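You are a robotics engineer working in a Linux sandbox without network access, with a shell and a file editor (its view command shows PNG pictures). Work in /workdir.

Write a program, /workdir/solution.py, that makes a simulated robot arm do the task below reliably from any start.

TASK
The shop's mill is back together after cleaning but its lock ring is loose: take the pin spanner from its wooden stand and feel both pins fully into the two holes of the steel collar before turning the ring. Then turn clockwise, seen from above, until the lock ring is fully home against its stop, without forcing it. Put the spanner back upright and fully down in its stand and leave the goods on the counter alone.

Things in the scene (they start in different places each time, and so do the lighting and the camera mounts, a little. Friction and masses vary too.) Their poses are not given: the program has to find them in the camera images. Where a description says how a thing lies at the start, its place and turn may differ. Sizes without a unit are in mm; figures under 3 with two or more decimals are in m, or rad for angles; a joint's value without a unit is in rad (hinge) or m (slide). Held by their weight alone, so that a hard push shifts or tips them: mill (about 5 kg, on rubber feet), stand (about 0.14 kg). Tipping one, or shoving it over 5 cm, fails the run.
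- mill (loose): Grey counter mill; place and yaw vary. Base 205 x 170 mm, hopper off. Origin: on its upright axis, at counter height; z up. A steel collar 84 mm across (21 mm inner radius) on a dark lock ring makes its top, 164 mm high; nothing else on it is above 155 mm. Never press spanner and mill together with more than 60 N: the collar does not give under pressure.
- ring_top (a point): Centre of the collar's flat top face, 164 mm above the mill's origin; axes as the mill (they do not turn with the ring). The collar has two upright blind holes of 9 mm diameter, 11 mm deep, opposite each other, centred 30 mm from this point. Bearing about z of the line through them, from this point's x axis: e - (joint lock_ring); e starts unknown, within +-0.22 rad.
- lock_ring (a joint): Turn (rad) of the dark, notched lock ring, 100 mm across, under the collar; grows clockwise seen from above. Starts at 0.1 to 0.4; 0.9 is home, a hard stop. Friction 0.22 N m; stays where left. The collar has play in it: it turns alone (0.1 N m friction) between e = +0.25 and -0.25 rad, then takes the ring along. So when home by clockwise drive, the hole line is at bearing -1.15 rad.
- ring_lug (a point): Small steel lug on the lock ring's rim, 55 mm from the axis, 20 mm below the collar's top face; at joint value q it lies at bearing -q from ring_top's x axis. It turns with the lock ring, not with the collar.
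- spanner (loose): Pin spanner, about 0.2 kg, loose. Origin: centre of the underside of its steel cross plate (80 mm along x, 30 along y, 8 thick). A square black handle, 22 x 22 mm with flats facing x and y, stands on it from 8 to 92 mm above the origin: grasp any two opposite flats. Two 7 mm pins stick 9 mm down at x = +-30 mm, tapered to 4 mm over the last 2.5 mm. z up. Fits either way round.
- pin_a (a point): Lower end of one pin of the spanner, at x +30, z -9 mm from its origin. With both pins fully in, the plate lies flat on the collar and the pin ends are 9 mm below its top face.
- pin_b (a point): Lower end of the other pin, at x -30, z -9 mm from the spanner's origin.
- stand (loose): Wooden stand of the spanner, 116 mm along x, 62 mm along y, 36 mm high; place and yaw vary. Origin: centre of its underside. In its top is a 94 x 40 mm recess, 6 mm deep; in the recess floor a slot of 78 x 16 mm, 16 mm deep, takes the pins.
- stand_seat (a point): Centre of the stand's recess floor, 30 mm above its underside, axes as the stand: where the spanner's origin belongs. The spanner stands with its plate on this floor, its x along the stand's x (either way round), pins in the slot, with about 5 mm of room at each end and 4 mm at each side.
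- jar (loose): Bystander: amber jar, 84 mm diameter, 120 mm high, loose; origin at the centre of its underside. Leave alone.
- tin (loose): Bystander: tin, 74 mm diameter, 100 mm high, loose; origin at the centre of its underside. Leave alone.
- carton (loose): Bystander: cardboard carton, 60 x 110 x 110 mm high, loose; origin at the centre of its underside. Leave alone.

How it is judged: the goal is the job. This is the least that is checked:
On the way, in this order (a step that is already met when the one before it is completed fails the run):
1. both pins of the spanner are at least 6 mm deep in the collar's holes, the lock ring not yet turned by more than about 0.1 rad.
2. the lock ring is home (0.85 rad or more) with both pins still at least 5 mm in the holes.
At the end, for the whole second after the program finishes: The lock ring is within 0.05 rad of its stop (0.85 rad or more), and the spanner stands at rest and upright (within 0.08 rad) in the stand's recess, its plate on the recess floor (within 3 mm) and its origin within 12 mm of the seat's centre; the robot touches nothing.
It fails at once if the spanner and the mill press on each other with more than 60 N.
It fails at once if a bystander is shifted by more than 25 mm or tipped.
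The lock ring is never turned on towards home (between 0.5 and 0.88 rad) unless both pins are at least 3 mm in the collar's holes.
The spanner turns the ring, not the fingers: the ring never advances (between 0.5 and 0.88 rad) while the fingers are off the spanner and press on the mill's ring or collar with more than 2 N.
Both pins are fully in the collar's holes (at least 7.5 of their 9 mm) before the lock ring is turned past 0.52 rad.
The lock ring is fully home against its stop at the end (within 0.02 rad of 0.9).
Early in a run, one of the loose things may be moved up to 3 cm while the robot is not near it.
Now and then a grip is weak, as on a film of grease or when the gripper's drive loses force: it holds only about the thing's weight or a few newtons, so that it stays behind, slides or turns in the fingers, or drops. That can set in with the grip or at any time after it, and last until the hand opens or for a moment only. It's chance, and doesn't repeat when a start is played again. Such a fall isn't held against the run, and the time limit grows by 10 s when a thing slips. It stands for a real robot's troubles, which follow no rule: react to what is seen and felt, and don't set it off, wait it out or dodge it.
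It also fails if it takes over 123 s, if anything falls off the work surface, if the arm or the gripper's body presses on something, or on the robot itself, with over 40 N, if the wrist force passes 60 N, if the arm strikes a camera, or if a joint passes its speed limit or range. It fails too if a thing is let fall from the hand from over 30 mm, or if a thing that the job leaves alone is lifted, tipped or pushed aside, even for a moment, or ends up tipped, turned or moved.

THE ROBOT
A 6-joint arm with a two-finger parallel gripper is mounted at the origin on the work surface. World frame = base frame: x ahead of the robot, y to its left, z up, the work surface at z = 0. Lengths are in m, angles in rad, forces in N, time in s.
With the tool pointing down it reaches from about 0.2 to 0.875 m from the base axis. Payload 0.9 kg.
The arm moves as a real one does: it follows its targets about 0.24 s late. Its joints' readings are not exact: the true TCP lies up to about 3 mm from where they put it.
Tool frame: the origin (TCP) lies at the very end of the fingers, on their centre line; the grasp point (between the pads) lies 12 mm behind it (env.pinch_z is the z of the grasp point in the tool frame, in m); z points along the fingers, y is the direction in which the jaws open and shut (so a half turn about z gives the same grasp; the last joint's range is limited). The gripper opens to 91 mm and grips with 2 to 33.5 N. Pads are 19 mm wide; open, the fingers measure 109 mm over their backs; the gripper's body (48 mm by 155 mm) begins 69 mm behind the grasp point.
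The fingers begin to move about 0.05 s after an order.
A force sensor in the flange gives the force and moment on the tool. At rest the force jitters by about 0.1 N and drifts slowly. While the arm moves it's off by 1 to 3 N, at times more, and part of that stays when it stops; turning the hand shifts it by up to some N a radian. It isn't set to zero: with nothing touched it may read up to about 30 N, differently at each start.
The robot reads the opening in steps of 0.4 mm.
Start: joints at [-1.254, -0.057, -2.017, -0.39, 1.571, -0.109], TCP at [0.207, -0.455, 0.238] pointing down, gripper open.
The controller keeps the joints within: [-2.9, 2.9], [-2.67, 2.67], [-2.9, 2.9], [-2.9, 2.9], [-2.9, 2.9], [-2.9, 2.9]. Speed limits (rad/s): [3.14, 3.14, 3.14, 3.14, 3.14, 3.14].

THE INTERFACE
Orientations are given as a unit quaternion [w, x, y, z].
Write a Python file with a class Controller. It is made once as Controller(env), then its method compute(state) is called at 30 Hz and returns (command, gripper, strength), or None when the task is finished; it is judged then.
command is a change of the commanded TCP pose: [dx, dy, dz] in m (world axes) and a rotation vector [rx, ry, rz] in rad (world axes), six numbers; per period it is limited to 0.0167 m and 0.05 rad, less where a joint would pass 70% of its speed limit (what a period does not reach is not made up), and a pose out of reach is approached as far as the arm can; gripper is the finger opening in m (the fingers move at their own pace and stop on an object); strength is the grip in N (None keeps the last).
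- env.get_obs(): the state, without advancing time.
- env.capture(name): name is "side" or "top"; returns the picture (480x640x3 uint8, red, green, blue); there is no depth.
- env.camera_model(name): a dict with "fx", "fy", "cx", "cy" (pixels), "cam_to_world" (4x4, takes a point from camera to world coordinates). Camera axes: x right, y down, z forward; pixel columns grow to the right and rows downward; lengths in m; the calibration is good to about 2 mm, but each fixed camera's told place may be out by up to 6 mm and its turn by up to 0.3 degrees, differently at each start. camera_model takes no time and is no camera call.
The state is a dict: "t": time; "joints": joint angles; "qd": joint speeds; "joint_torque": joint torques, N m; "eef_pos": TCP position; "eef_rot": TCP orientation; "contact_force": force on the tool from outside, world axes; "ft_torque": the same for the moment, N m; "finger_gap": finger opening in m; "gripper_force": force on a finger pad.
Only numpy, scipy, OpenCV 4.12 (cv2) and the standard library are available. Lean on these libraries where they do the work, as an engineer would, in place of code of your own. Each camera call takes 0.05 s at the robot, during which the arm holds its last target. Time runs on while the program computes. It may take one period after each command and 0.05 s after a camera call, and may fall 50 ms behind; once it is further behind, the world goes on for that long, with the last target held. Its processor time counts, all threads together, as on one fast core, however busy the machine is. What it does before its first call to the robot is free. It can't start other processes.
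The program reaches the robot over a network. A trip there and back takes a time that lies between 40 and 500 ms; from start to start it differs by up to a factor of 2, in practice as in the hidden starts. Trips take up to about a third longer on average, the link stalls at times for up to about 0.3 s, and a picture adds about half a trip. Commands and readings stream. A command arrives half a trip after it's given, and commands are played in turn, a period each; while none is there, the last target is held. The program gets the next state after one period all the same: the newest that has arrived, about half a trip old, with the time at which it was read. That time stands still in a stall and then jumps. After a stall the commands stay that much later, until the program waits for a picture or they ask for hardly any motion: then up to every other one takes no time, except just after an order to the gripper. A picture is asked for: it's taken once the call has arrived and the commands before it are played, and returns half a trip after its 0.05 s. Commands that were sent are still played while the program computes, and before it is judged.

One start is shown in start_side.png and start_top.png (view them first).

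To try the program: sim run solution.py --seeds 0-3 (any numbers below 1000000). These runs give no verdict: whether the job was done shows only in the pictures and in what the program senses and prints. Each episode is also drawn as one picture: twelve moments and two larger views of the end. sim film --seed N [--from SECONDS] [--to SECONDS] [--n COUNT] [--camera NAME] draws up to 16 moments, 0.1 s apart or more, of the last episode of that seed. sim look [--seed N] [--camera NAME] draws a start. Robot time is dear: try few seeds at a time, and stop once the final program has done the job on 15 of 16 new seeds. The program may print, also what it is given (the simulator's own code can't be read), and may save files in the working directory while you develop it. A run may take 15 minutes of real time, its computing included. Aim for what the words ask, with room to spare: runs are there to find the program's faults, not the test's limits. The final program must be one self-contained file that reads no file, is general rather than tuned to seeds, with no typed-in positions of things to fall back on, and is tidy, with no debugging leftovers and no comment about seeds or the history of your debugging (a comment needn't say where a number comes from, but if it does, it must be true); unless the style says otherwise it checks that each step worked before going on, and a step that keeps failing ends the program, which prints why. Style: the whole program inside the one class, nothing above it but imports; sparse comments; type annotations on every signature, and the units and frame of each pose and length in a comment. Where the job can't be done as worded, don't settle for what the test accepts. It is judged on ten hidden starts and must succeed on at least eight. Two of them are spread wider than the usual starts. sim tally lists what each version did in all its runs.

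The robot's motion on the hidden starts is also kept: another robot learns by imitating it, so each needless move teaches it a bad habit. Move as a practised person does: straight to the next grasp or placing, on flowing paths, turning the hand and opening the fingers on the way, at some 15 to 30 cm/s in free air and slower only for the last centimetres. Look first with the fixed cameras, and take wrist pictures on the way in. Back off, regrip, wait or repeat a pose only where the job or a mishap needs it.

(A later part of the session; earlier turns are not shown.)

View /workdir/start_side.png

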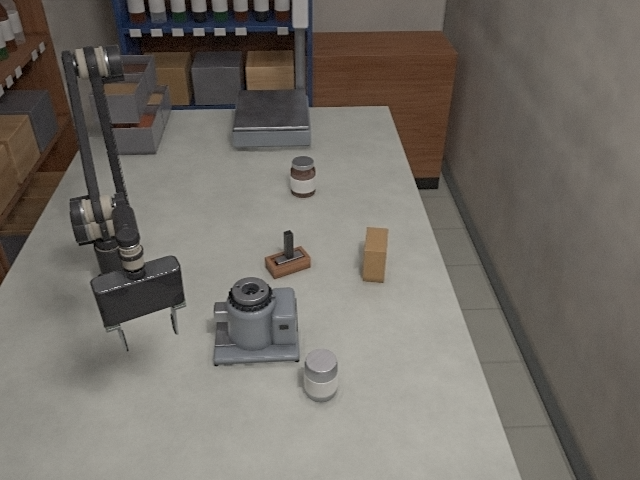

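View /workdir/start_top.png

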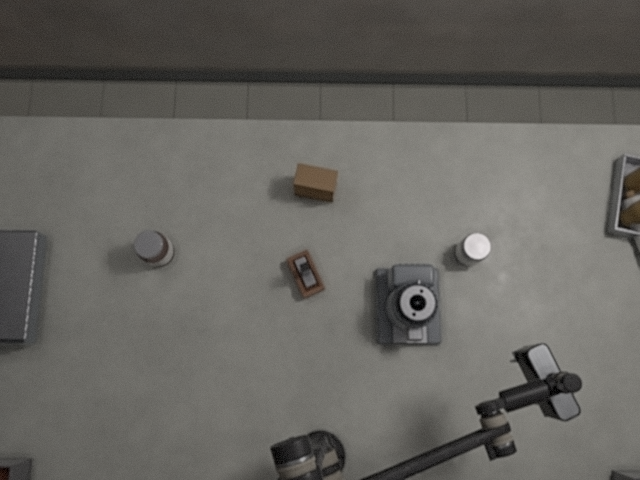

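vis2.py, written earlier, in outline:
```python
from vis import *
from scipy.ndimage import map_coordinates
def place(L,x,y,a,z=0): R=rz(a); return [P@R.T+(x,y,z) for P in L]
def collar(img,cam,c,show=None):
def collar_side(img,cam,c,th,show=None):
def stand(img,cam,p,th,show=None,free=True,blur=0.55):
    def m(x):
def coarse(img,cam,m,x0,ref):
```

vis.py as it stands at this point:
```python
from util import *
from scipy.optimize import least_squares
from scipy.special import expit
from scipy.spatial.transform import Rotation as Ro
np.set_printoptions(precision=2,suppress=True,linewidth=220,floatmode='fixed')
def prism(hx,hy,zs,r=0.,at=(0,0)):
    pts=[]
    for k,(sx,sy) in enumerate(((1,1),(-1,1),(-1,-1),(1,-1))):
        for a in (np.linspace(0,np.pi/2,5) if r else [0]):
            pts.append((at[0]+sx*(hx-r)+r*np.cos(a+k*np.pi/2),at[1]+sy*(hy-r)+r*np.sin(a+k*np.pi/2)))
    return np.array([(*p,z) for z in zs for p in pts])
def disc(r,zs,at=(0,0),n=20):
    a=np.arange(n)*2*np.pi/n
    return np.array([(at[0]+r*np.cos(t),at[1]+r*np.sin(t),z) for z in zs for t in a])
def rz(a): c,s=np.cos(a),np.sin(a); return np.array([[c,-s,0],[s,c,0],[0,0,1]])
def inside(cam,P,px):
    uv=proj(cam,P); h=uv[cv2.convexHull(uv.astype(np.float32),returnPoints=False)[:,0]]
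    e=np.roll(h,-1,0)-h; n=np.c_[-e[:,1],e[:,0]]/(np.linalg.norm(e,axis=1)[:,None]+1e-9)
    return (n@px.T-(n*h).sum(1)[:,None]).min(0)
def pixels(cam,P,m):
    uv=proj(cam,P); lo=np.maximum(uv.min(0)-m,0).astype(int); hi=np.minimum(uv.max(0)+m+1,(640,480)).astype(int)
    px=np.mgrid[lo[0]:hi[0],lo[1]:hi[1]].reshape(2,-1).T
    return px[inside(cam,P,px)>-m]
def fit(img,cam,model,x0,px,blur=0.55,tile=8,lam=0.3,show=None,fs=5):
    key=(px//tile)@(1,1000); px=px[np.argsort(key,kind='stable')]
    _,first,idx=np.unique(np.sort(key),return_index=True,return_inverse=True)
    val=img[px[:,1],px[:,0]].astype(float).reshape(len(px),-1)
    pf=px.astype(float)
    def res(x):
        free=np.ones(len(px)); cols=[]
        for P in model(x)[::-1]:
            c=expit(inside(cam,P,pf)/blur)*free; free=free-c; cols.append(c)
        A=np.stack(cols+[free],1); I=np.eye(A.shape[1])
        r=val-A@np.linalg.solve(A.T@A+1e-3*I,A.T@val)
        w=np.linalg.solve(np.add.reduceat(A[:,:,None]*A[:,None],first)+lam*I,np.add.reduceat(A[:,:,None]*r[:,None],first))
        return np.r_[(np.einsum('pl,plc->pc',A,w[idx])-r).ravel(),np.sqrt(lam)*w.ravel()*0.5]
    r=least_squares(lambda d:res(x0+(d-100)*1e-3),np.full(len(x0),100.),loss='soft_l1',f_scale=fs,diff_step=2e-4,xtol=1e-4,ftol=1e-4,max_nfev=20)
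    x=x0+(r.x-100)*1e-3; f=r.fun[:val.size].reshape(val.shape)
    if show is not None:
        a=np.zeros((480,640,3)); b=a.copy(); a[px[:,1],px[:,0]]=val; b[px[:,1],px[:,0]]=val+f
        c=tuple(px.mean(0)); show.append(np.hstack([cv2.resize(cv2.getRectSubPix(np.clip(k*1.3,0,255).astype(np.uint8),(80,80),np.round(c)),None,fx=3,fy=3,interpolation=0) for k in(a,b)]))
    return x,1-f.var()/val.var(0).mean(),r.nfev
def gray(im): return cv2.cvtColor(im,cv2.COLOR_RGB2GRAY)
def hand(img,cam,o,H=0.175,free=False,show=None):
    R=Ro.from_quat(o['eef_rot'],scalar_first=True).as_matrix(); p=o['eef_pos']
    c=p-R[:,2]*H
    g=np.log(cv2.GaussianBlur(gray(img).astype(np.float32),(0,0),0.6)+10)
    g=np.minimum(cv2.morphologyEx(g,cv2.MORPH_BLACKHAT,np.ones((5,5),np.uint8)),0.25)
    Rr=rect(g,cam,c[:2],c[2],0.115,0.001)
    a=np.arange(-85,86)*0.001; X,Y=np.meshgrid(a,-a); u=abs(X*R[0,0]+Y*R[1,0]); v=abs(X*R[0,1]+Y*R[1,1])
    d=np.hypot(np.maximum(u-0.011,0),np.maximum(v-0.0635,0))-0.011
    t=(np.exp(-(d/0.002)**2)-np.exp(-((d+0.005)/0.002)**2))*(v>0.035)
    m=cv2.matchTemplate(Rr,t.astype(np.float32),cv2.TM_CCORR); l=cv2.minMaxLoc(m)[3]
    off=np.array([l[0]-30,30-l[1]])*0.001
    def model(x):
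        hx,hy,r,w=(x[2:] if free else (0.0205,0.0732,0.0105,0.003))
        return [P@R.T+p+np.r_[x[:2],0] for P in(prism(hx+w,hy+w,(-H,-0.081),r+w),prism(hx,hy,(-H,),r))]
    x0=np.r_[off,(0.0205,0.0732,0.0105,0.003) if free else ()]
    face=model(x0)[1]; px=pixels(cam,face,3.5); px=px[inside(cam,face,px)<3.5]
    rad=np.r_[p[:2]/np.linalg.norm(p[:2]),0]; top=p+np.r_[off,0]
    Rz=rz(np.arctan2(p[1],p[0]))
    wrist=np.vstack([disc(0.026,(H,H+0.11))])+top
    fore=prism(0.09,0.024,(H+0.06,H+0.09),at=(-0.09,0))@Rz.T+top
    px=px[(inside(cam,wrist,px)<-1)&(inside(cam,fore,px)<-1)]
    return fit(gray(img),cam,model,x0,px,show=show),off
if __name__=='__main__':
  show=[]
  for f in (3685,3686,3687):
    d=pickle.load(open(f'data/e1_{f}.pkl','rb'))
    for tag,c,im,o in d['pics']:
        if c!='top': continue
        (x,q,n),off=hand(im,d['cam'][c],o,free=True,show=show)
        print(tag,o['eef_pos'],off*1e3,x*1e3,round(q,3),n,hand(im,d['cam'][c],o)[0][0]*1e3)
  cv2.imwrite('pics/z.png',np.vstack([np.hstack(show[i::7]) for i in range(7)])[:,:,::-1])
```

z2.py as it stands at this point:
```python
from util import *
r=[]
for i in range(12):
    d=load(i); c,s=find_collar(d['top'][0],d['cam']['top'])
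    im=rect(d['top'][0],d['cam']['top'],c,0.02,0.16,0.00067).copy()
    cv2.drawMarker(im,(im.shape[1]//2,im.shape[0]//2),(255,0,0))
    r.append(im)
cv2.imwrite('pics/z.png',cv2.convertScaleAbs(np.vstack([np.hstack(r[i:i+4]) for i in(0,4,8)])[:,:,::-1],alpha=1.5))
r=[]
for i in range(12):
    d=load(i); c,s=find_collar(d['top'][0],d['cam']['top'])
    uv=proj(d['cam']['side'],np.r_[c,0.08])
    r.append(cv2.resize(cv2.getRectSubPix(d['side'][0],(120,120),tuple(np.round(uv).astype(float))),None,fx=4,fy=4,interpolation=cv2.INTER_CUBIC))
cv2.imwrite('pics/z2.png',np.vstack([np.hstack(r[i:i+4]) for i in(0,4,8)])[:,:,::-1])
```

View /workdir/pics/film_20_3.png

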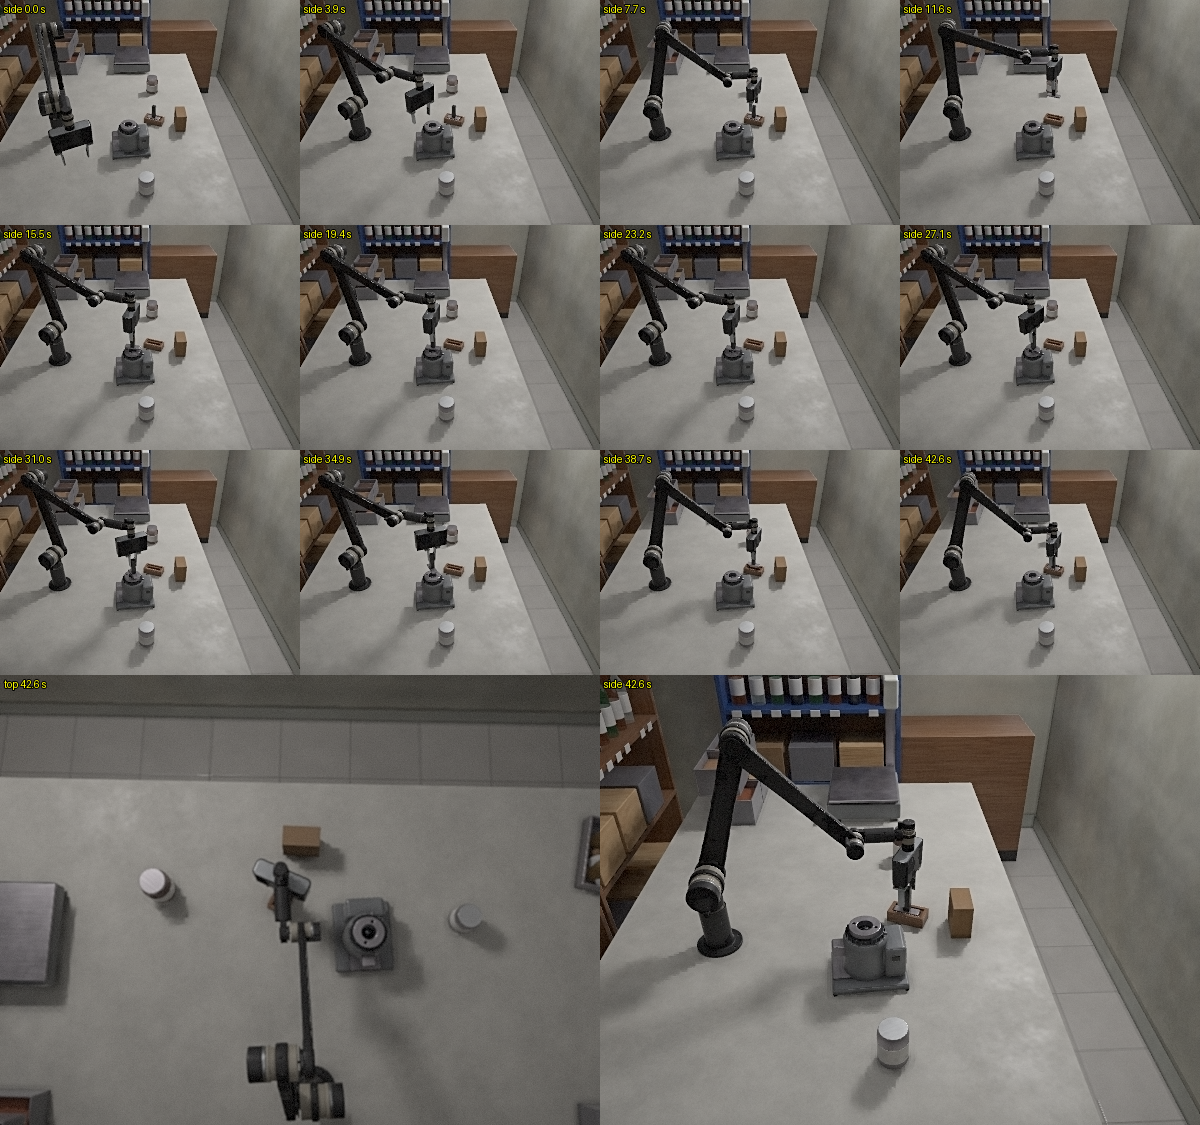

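```bash
cd /workdir; python3 - <<'E'
s=open('vis.py').read()
s=s.replace("lam=0.3,show=None,fs=5):","lam=0.3,show=None,fs=5,bg=None):")
s=s.replace("A=np.stack(cols+[free],1);","A=np.stack(cols+[free]+([] if bg is None else [free*(bg[px[:,1],px[:,0]]-bg[px[:,1],px[:,0]].mean())/60]),1);")
open('vis.py','w').write(s)
E
cat > vis3.py <<'E'
from vis2 import *
def held(img,bg,cam,o,off,dz,show=None,free=False):
    R=Ro.from_quat(o['eef_rot'],scalar_first=True).as_matrix()@np.diag([1,-1,-1]); p=o['eef_pos']+np.r_[off,0]
    s=1 if (cam['cam_to_world'][:3,3]-p)@R[:,1]>0 else -1
    def m(x):
        q=p+np.r_[x[:2],0]; W=Ro.from_rotvec([0,x[4]/0.05,0]).as_matrix()
        sp=[(P-(0,0,dz+.0115))@W.T+(x[2],0,x[3]+.0115) for P in SPA[:3]]
        pins=[(disc(.0032,(-.008,0),(a,0),8)-(0,0,dz+.0115))@W.T+(x[2],0,x[3]+.0115) for a in(-.03,.03)]
        f=lambda k: np.vstack([prism(.0095,.002,(0,),at=(0,k*.013)),prism(.0095,.0045,(.075,),at=(0,k*.0155))])
        L=pins+[f(-s)]+sp+[f(s),prism(.024,.0775,(.081,.167),.0135)]
        return [P@R.T+q for P in L]
    x0=np.zeros(5); L=m(x0)
    px=np.unique(np.vstack([pixels(cam,P,4) for P in (L[0],L[1],L[3],L[5],L[6])]),axis=0)
    px=px[inside(cam,L[-1],px)<-2]
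    G=lambda a: cv2.GaussianBlur(gray(a).astype(np.float32),(0,0),0.6)
    if free: return fit(G(img),cam,m,x0,px,show=show,tile=12,blur=0.45,bg=G(bg))
    return fit(G(img),cam,lambda x:m(np.r_[x,0,0,0]),x0[:2],px,show=show,tile=12,blur=0.45,bg=G(bg))
if __name__=='__main__':
  show=[]
  for f in (7047,7044,7045):
    d=pickle.load(open(f'data/e2_{f}.pkl','rb')); T,S=d['cam']['top'],d['cam']['side']
    P={(t,c):(im,o) for t,c,im,o in d['pics']}
    c,_=find_collar(P['grip','top'][0],T); x,_,_=collar(P['grip','top'][0],T,c)
    print('hand',[(t,hand(P[t,'top'][0],T,P[t,'top'][1],0.167)[0][0]*1e3) for t in('start','hover','grip','collar','in')])
    off=hand(P['collar','top'][0],T,P['collar','top'][1],0.167)[0][0]
    w0=collar_side(P['start','side'][0],S,x[:2],x[2]/.03)[0]
    w=collar_side(P['collar','side'][0],S,w0,x[2]/.03,show)[0]
    print('collar side-top',(w0-x[:2])*1e3,(w-x[:2])*1e3)
    im,o=P['collar','side']
    for fr in(0,1):
        r=held(im,P['start','side'][0],S,o,off+w-x[:2],0.0552+0.0004,show,fr); print(r[0]*1e3,r[1:])
  cv2.imwrite('pics/z.png',cv2.resize(np.vstack([np.hstack(show[i*3:i*3+3]) for i in range(3)])[:,:,::-1],None,fx=1.3,fy=1.3))
  r=[]
  for f in (7047,7044,7045):
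    d=pickle.load(open(f'data/e2_{f}.pkl','rb'));S=d['cam']['side']
    r.append(np.hstack([cv2.resize(cv2.getRectSubPix(im,(80,100),np.round(proj(S,o['eef_pos']-(0,0,.02)))),None,fx=6,fy=6,interpolation=cv2.INTER_CUBIC) for t,c,im,o in d['pics'] if c=='side' and t in('grip','collar','in','ret2')]))
  cv2.imwrite('pics/z2.png',np.vstack(r)[:,:,::-1])
E
export OMP_NUM_THREADS=1 OPENBLAS_NUM_THREADS=1; time python3 vis3.py
```

View /workdir/pics/z.png

View /workdir/pics/z2.png

```text
hand [('start', array([ 0.24, -5.07])), ('hover', array([ 1.45, -2.96])), ('grip', array([ 0.72, -3.23])), ('collar', array([ 0.75, -4.24])), ('in', array([ 0.71, -3.54]))]
collar side-top [ -2.05 -11.68] [ 2.52 -3.94]
[5.34 4.22] (np.float64(0.8930279248317186), 7)
[ 4.75  9.94  0.16 -4.32 -0.48] (np.float64(0.8997288330710304), 9)
hand [('start', array([-6.77,  2.76])), ('hover', array([-7.22, -0.63])), ('grip', array([-7.40, -0.12])), ('collar', array([-4.19, -2.54])), ('in', array([-4.01, -2.33]))]
collar side-top [-17.87   6.57] [-0.88  2.86]
[ -2.50 -10.56] (np.float64(0.8685492883105494), 8)
[-6.35 -7.99 12.65  4.22  0.39] (np.float64(0.9199227512168028), 8)
hand [('start', array([-3.46,  2.24])), ('hover', array([-0.09, -0.67])), ('grip', array([-0.57, -0.31])), ('collar', array([-2.37,  0.78])), ('in', array([-2.54,  0.55]))]
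collar side-top [ 3.69 -5.52] [-0.19  1.87]
[ 0.45 -3.26] (np.float64(0.7613644727378099), 6)
[ -2.11  11.33   0.42 -15.87  -8.22] (np.float64(0.7990385390926855), 20)

real	0m4.567s
user	0m2.584s
sys	0m2.016s
```

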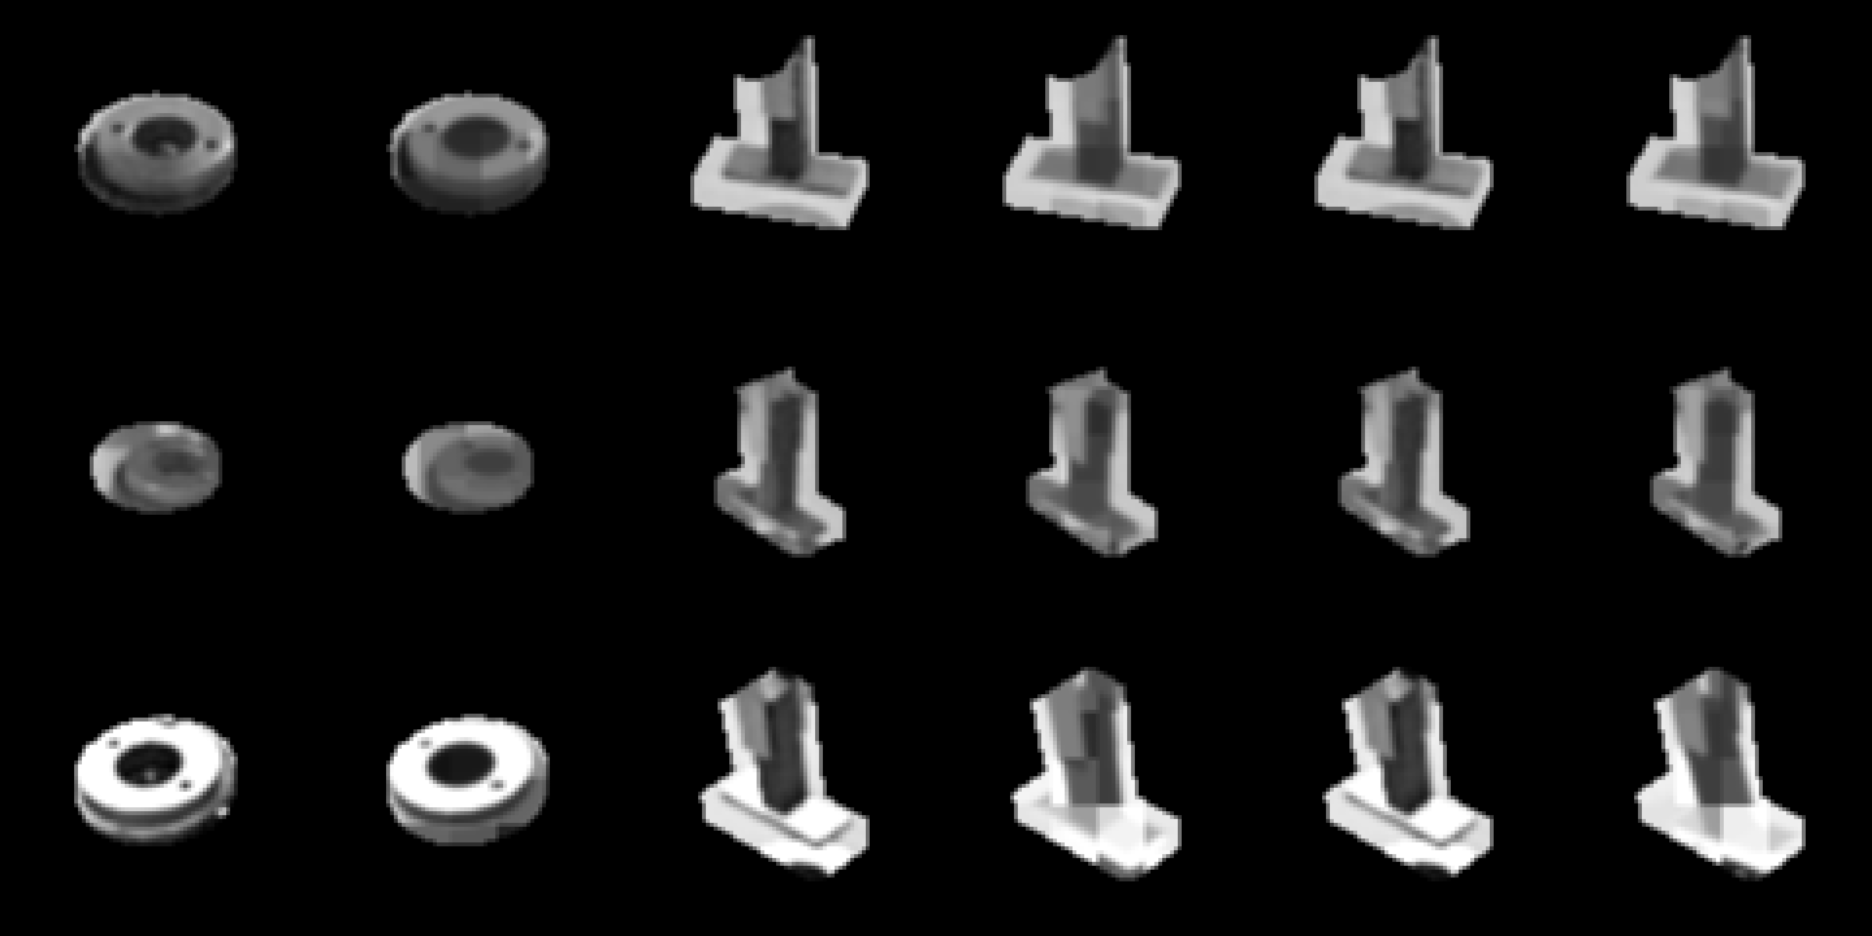

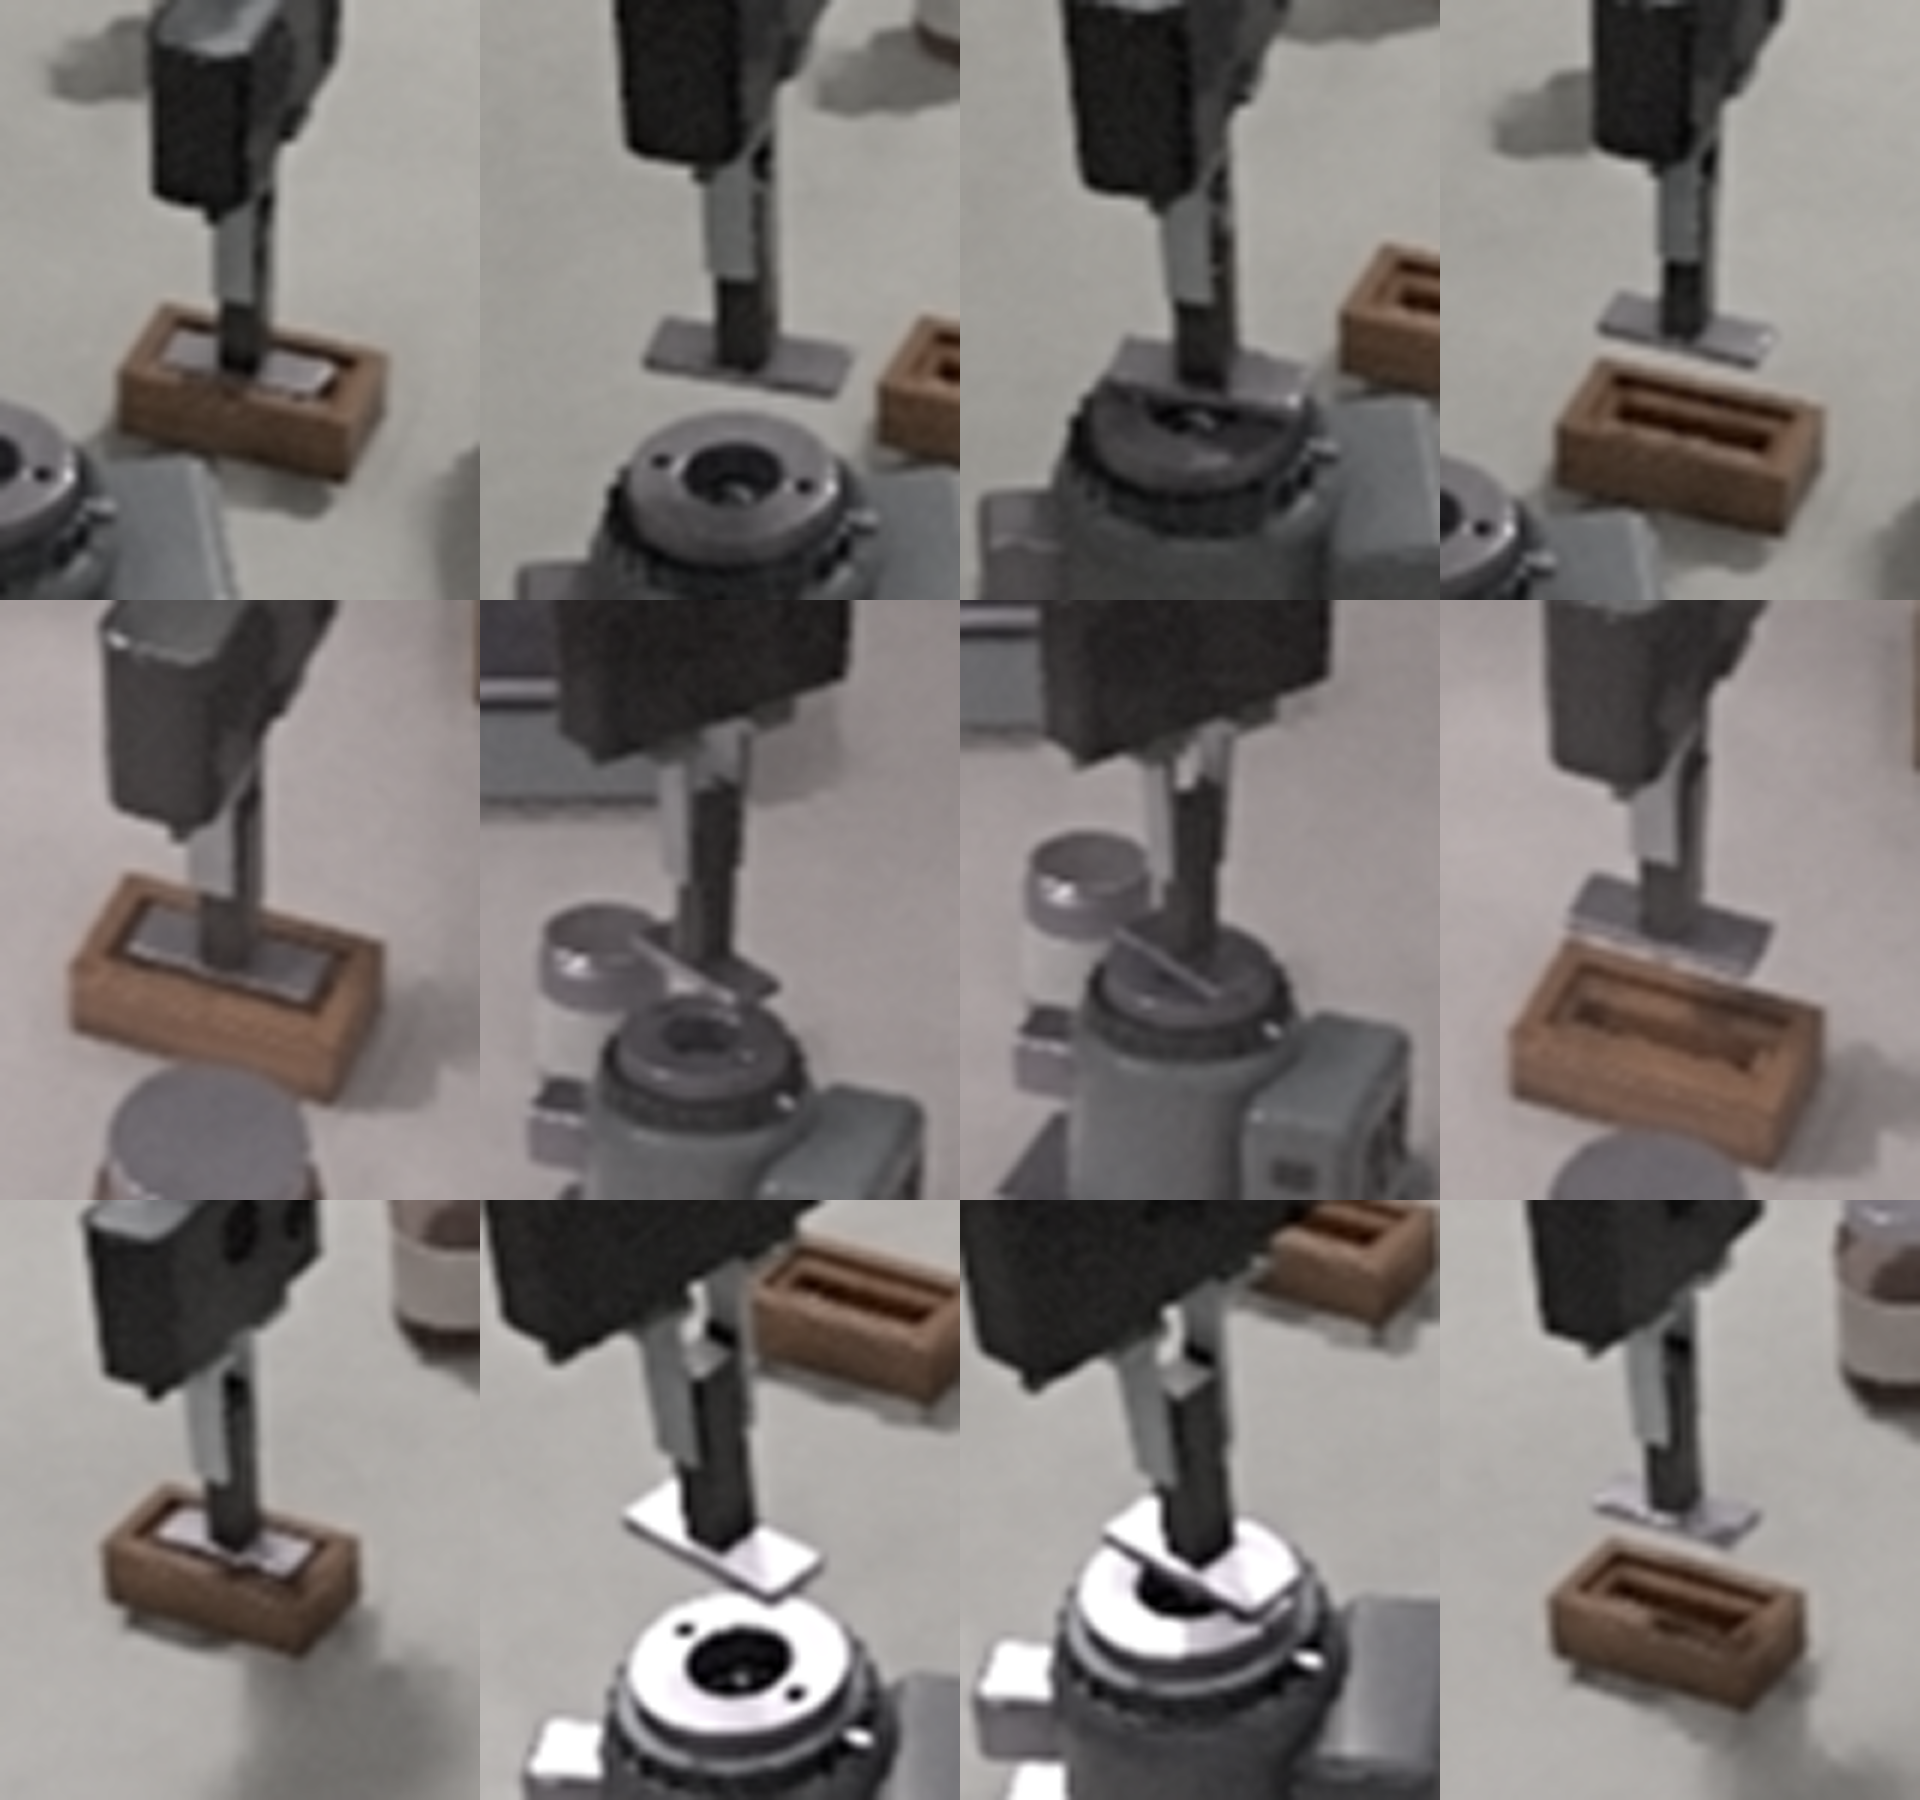

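```bash
cd /workdir; cat > v5.py <<'E'
from vis2 import *
import glob
for f in sorted(glob.glob('data/e[12]_*.pkl')):
    d=pickle.load(open(f,'rb')); T=d['cam']['top']; print(f)
    for t,c,im,o in d['pics']:
        if c!='top': continue
        c,s=find_collar(im,T); q,p,th=find_stand(im,T); x=collar(im,T,c)[0]
        print('  ',t,'%.1f'%o['t'],x[:2]*1e3,'%.2f %.2f'%(x[2]/.03,s),p*1e3,'%.2f %.2f'%(th,q))
E
export OMP_NUM_THREADS=1 OPENBLAS_NUM_THREADS=1; python3 v5.py; sim film --seed 4 --from 0 --to 7.5 --n 16 --camera top
```

```text
data/e1_3685.pkl
   start 0.3 [503.20 264.26] -0.64 0.79 [ 572.00 -148.00] 0.23 0.85
   hover 6.8 [505.68 246.83] -0.66 0.80 [758.00 -18.00] -1.17 0.56
   hover90 10.8 [505.69 246.78] -0.66 0.79 [758.00 -18.00] -1.17 0.56
   low 15.6 [505.78 246.90] -0.65 0.80 [758.00 -18.00] -1.17 0.56
   grip 17.9 [505.68 246.80] -0.66 0.79 [758.00 -18.00] -1.17 0.56
   up 21.0 [505.81 246.86] -0.65 0.80 [758.00 -18.00] -1.17 0.56
   collar 26.1 [451.38 214.76] 0.26 0.36 [ 570.00 -148.00] 0.23 0.56
data/e1_3686.pkl
   start 0.3 [496.52 -78.71] 0.15 0.84 [392.00 258.00] -0.07 0.84
   hover 8.7 [519.72 -88.97] 0.15 0.83 [736.00  66.00] -1.27 0.53
   hover90 12.7 [519.83 -89.02] 0.16 0.83 [392.00 256.00] -0.07 0.62
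   low 17.5 [519.84 -89.04] 0.16 0.82 [736.00  66.00] -1.27 0.53
   grip 19.8 [519.80 -89.04] 0.16 0.83 [736.00  66.00] -1.27 0.53
   up 22.9 [519.80 -88.97] 0.16 0.83 [732.00  66.00] -1.27 0.53
   collar 27.3 [186.05 427.26] -0.21 0.36 [394.00 256.00] -0.07 0.59
data/e1_3687.pkl
   start 0.3 [456.70 176.76] -0.63 0.79 [548.00 -84.00] -0.57 0.89
   hover 7.1 [471.31 186.65] -0.62 0.79 [746.00 -26.00] 1.53 0.56
   hover90 11.2 [471.33 186.65] -0.62 0.79 [744.00 -26.00] 1.53 0.56
   low 16.0 [471.31 186.59] -0.62 0.79 [746.00 -26.00] -1.47 0.56
   grip 18.4 [471.30 186.63] -0.62 0.79 [746.00 -26.00] 1.53 0.56
   up 21.6 [471.34 186.70] -0.62 0.80 [752.00 -24.00] -1.27 0.56
   collar 25.6 [367.24 104.87] 0.28 0.37 [746.00 -26.00] 1.53 0.55
data/e2_7044.pkl
   start 0.9 [518.82 225.94] -0.94 0.83 [ 512.00 -248.00] -0.37 0.90
   hover 5.3 [536.57 217.25] -0.93 0.85 [670.00  -4.00] 1.53 0.55
   grip 7.9 [536.59 217.36] -0.94 0.85 [672.00  -6.00] 1.53 0.55
   collar 13.0 [483.75 117.91] 0.35 0.35 [ 512.00 -248.00] -0.37 0.62
   in 24.1 [533.84 213.32] -1.34 0.36 [ 512.00 -248.00] -0.37 0.61
   ret 34.8 [536.66 217.35] -1.53 0.85 [674.00  -4.00] 1.53 0.55
   ret2 36.5 [536.56 217.42] -1.53 0.84 [670.00  -4.00] 1.53 0.55
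data/e2_7045.pkl
   start 1.1 [ 380.74 -233.67] -0.76 0.84 [396.00 206.00] -0.57 0.86
   hover 7.8 [ 355.01 -221.88] -0.76 0.84 [688.00 -20.00] 1.53 0.56
   grip 10.8 [ 354.92 -221.81] -0.76 0.84 [688.00 -22.00] 1.53 0.56
   collar 16.1 [ 212.61 -219.66] -0.24 0.38 [394.00 206.00] -0.57 0.59
   in 27.5 [ 233.92 -161.35] -1.23 0.37 [394.00 206.00] -0.57 0.59
   ret 40.3 [ 354.94 -221.81] -0.80 0.84 [688.00 -20.00] 1.53 0.56
   ret2 42.2 [ 354.80 -221.67] -0.81 0.84 [688.00 -20.00] 1.53 0.56
data/e2_7047.pkl
   start 0.9 [ 410.51 -135.94] -0.31 0.82 [558.00  92.00] -0.37 0.87
   hover 6.9 [ 431.57 -144.42] -0.30 0.83 [722.00  44.00] -1.57 0.56
   grip 9.6 [ 431.57 -144.34] -0.30 0.82 [722.00  44.00] -1.57 0.56
   collar 13.8 [ 288.04 -168.91] 0.03 0.43 [556.00  92.00] -0.47 0.58
   in 24.9 [ 293.12 -165.97] -0.24 0.38 [556.00  92.00] -0.47 0.58
   ret 37.0 [ 431.42 -144.29] -0.31 0.81 [720.00  44.00] 1.33 0.56
   ret2 38.9 [ 431.55 -144.41] -0.30 0.82 [722.00  44.00] -1.57 0.56
picture: /workdir/pics/part_0_4.png
```

View /workdir/pics/part_0_4.png

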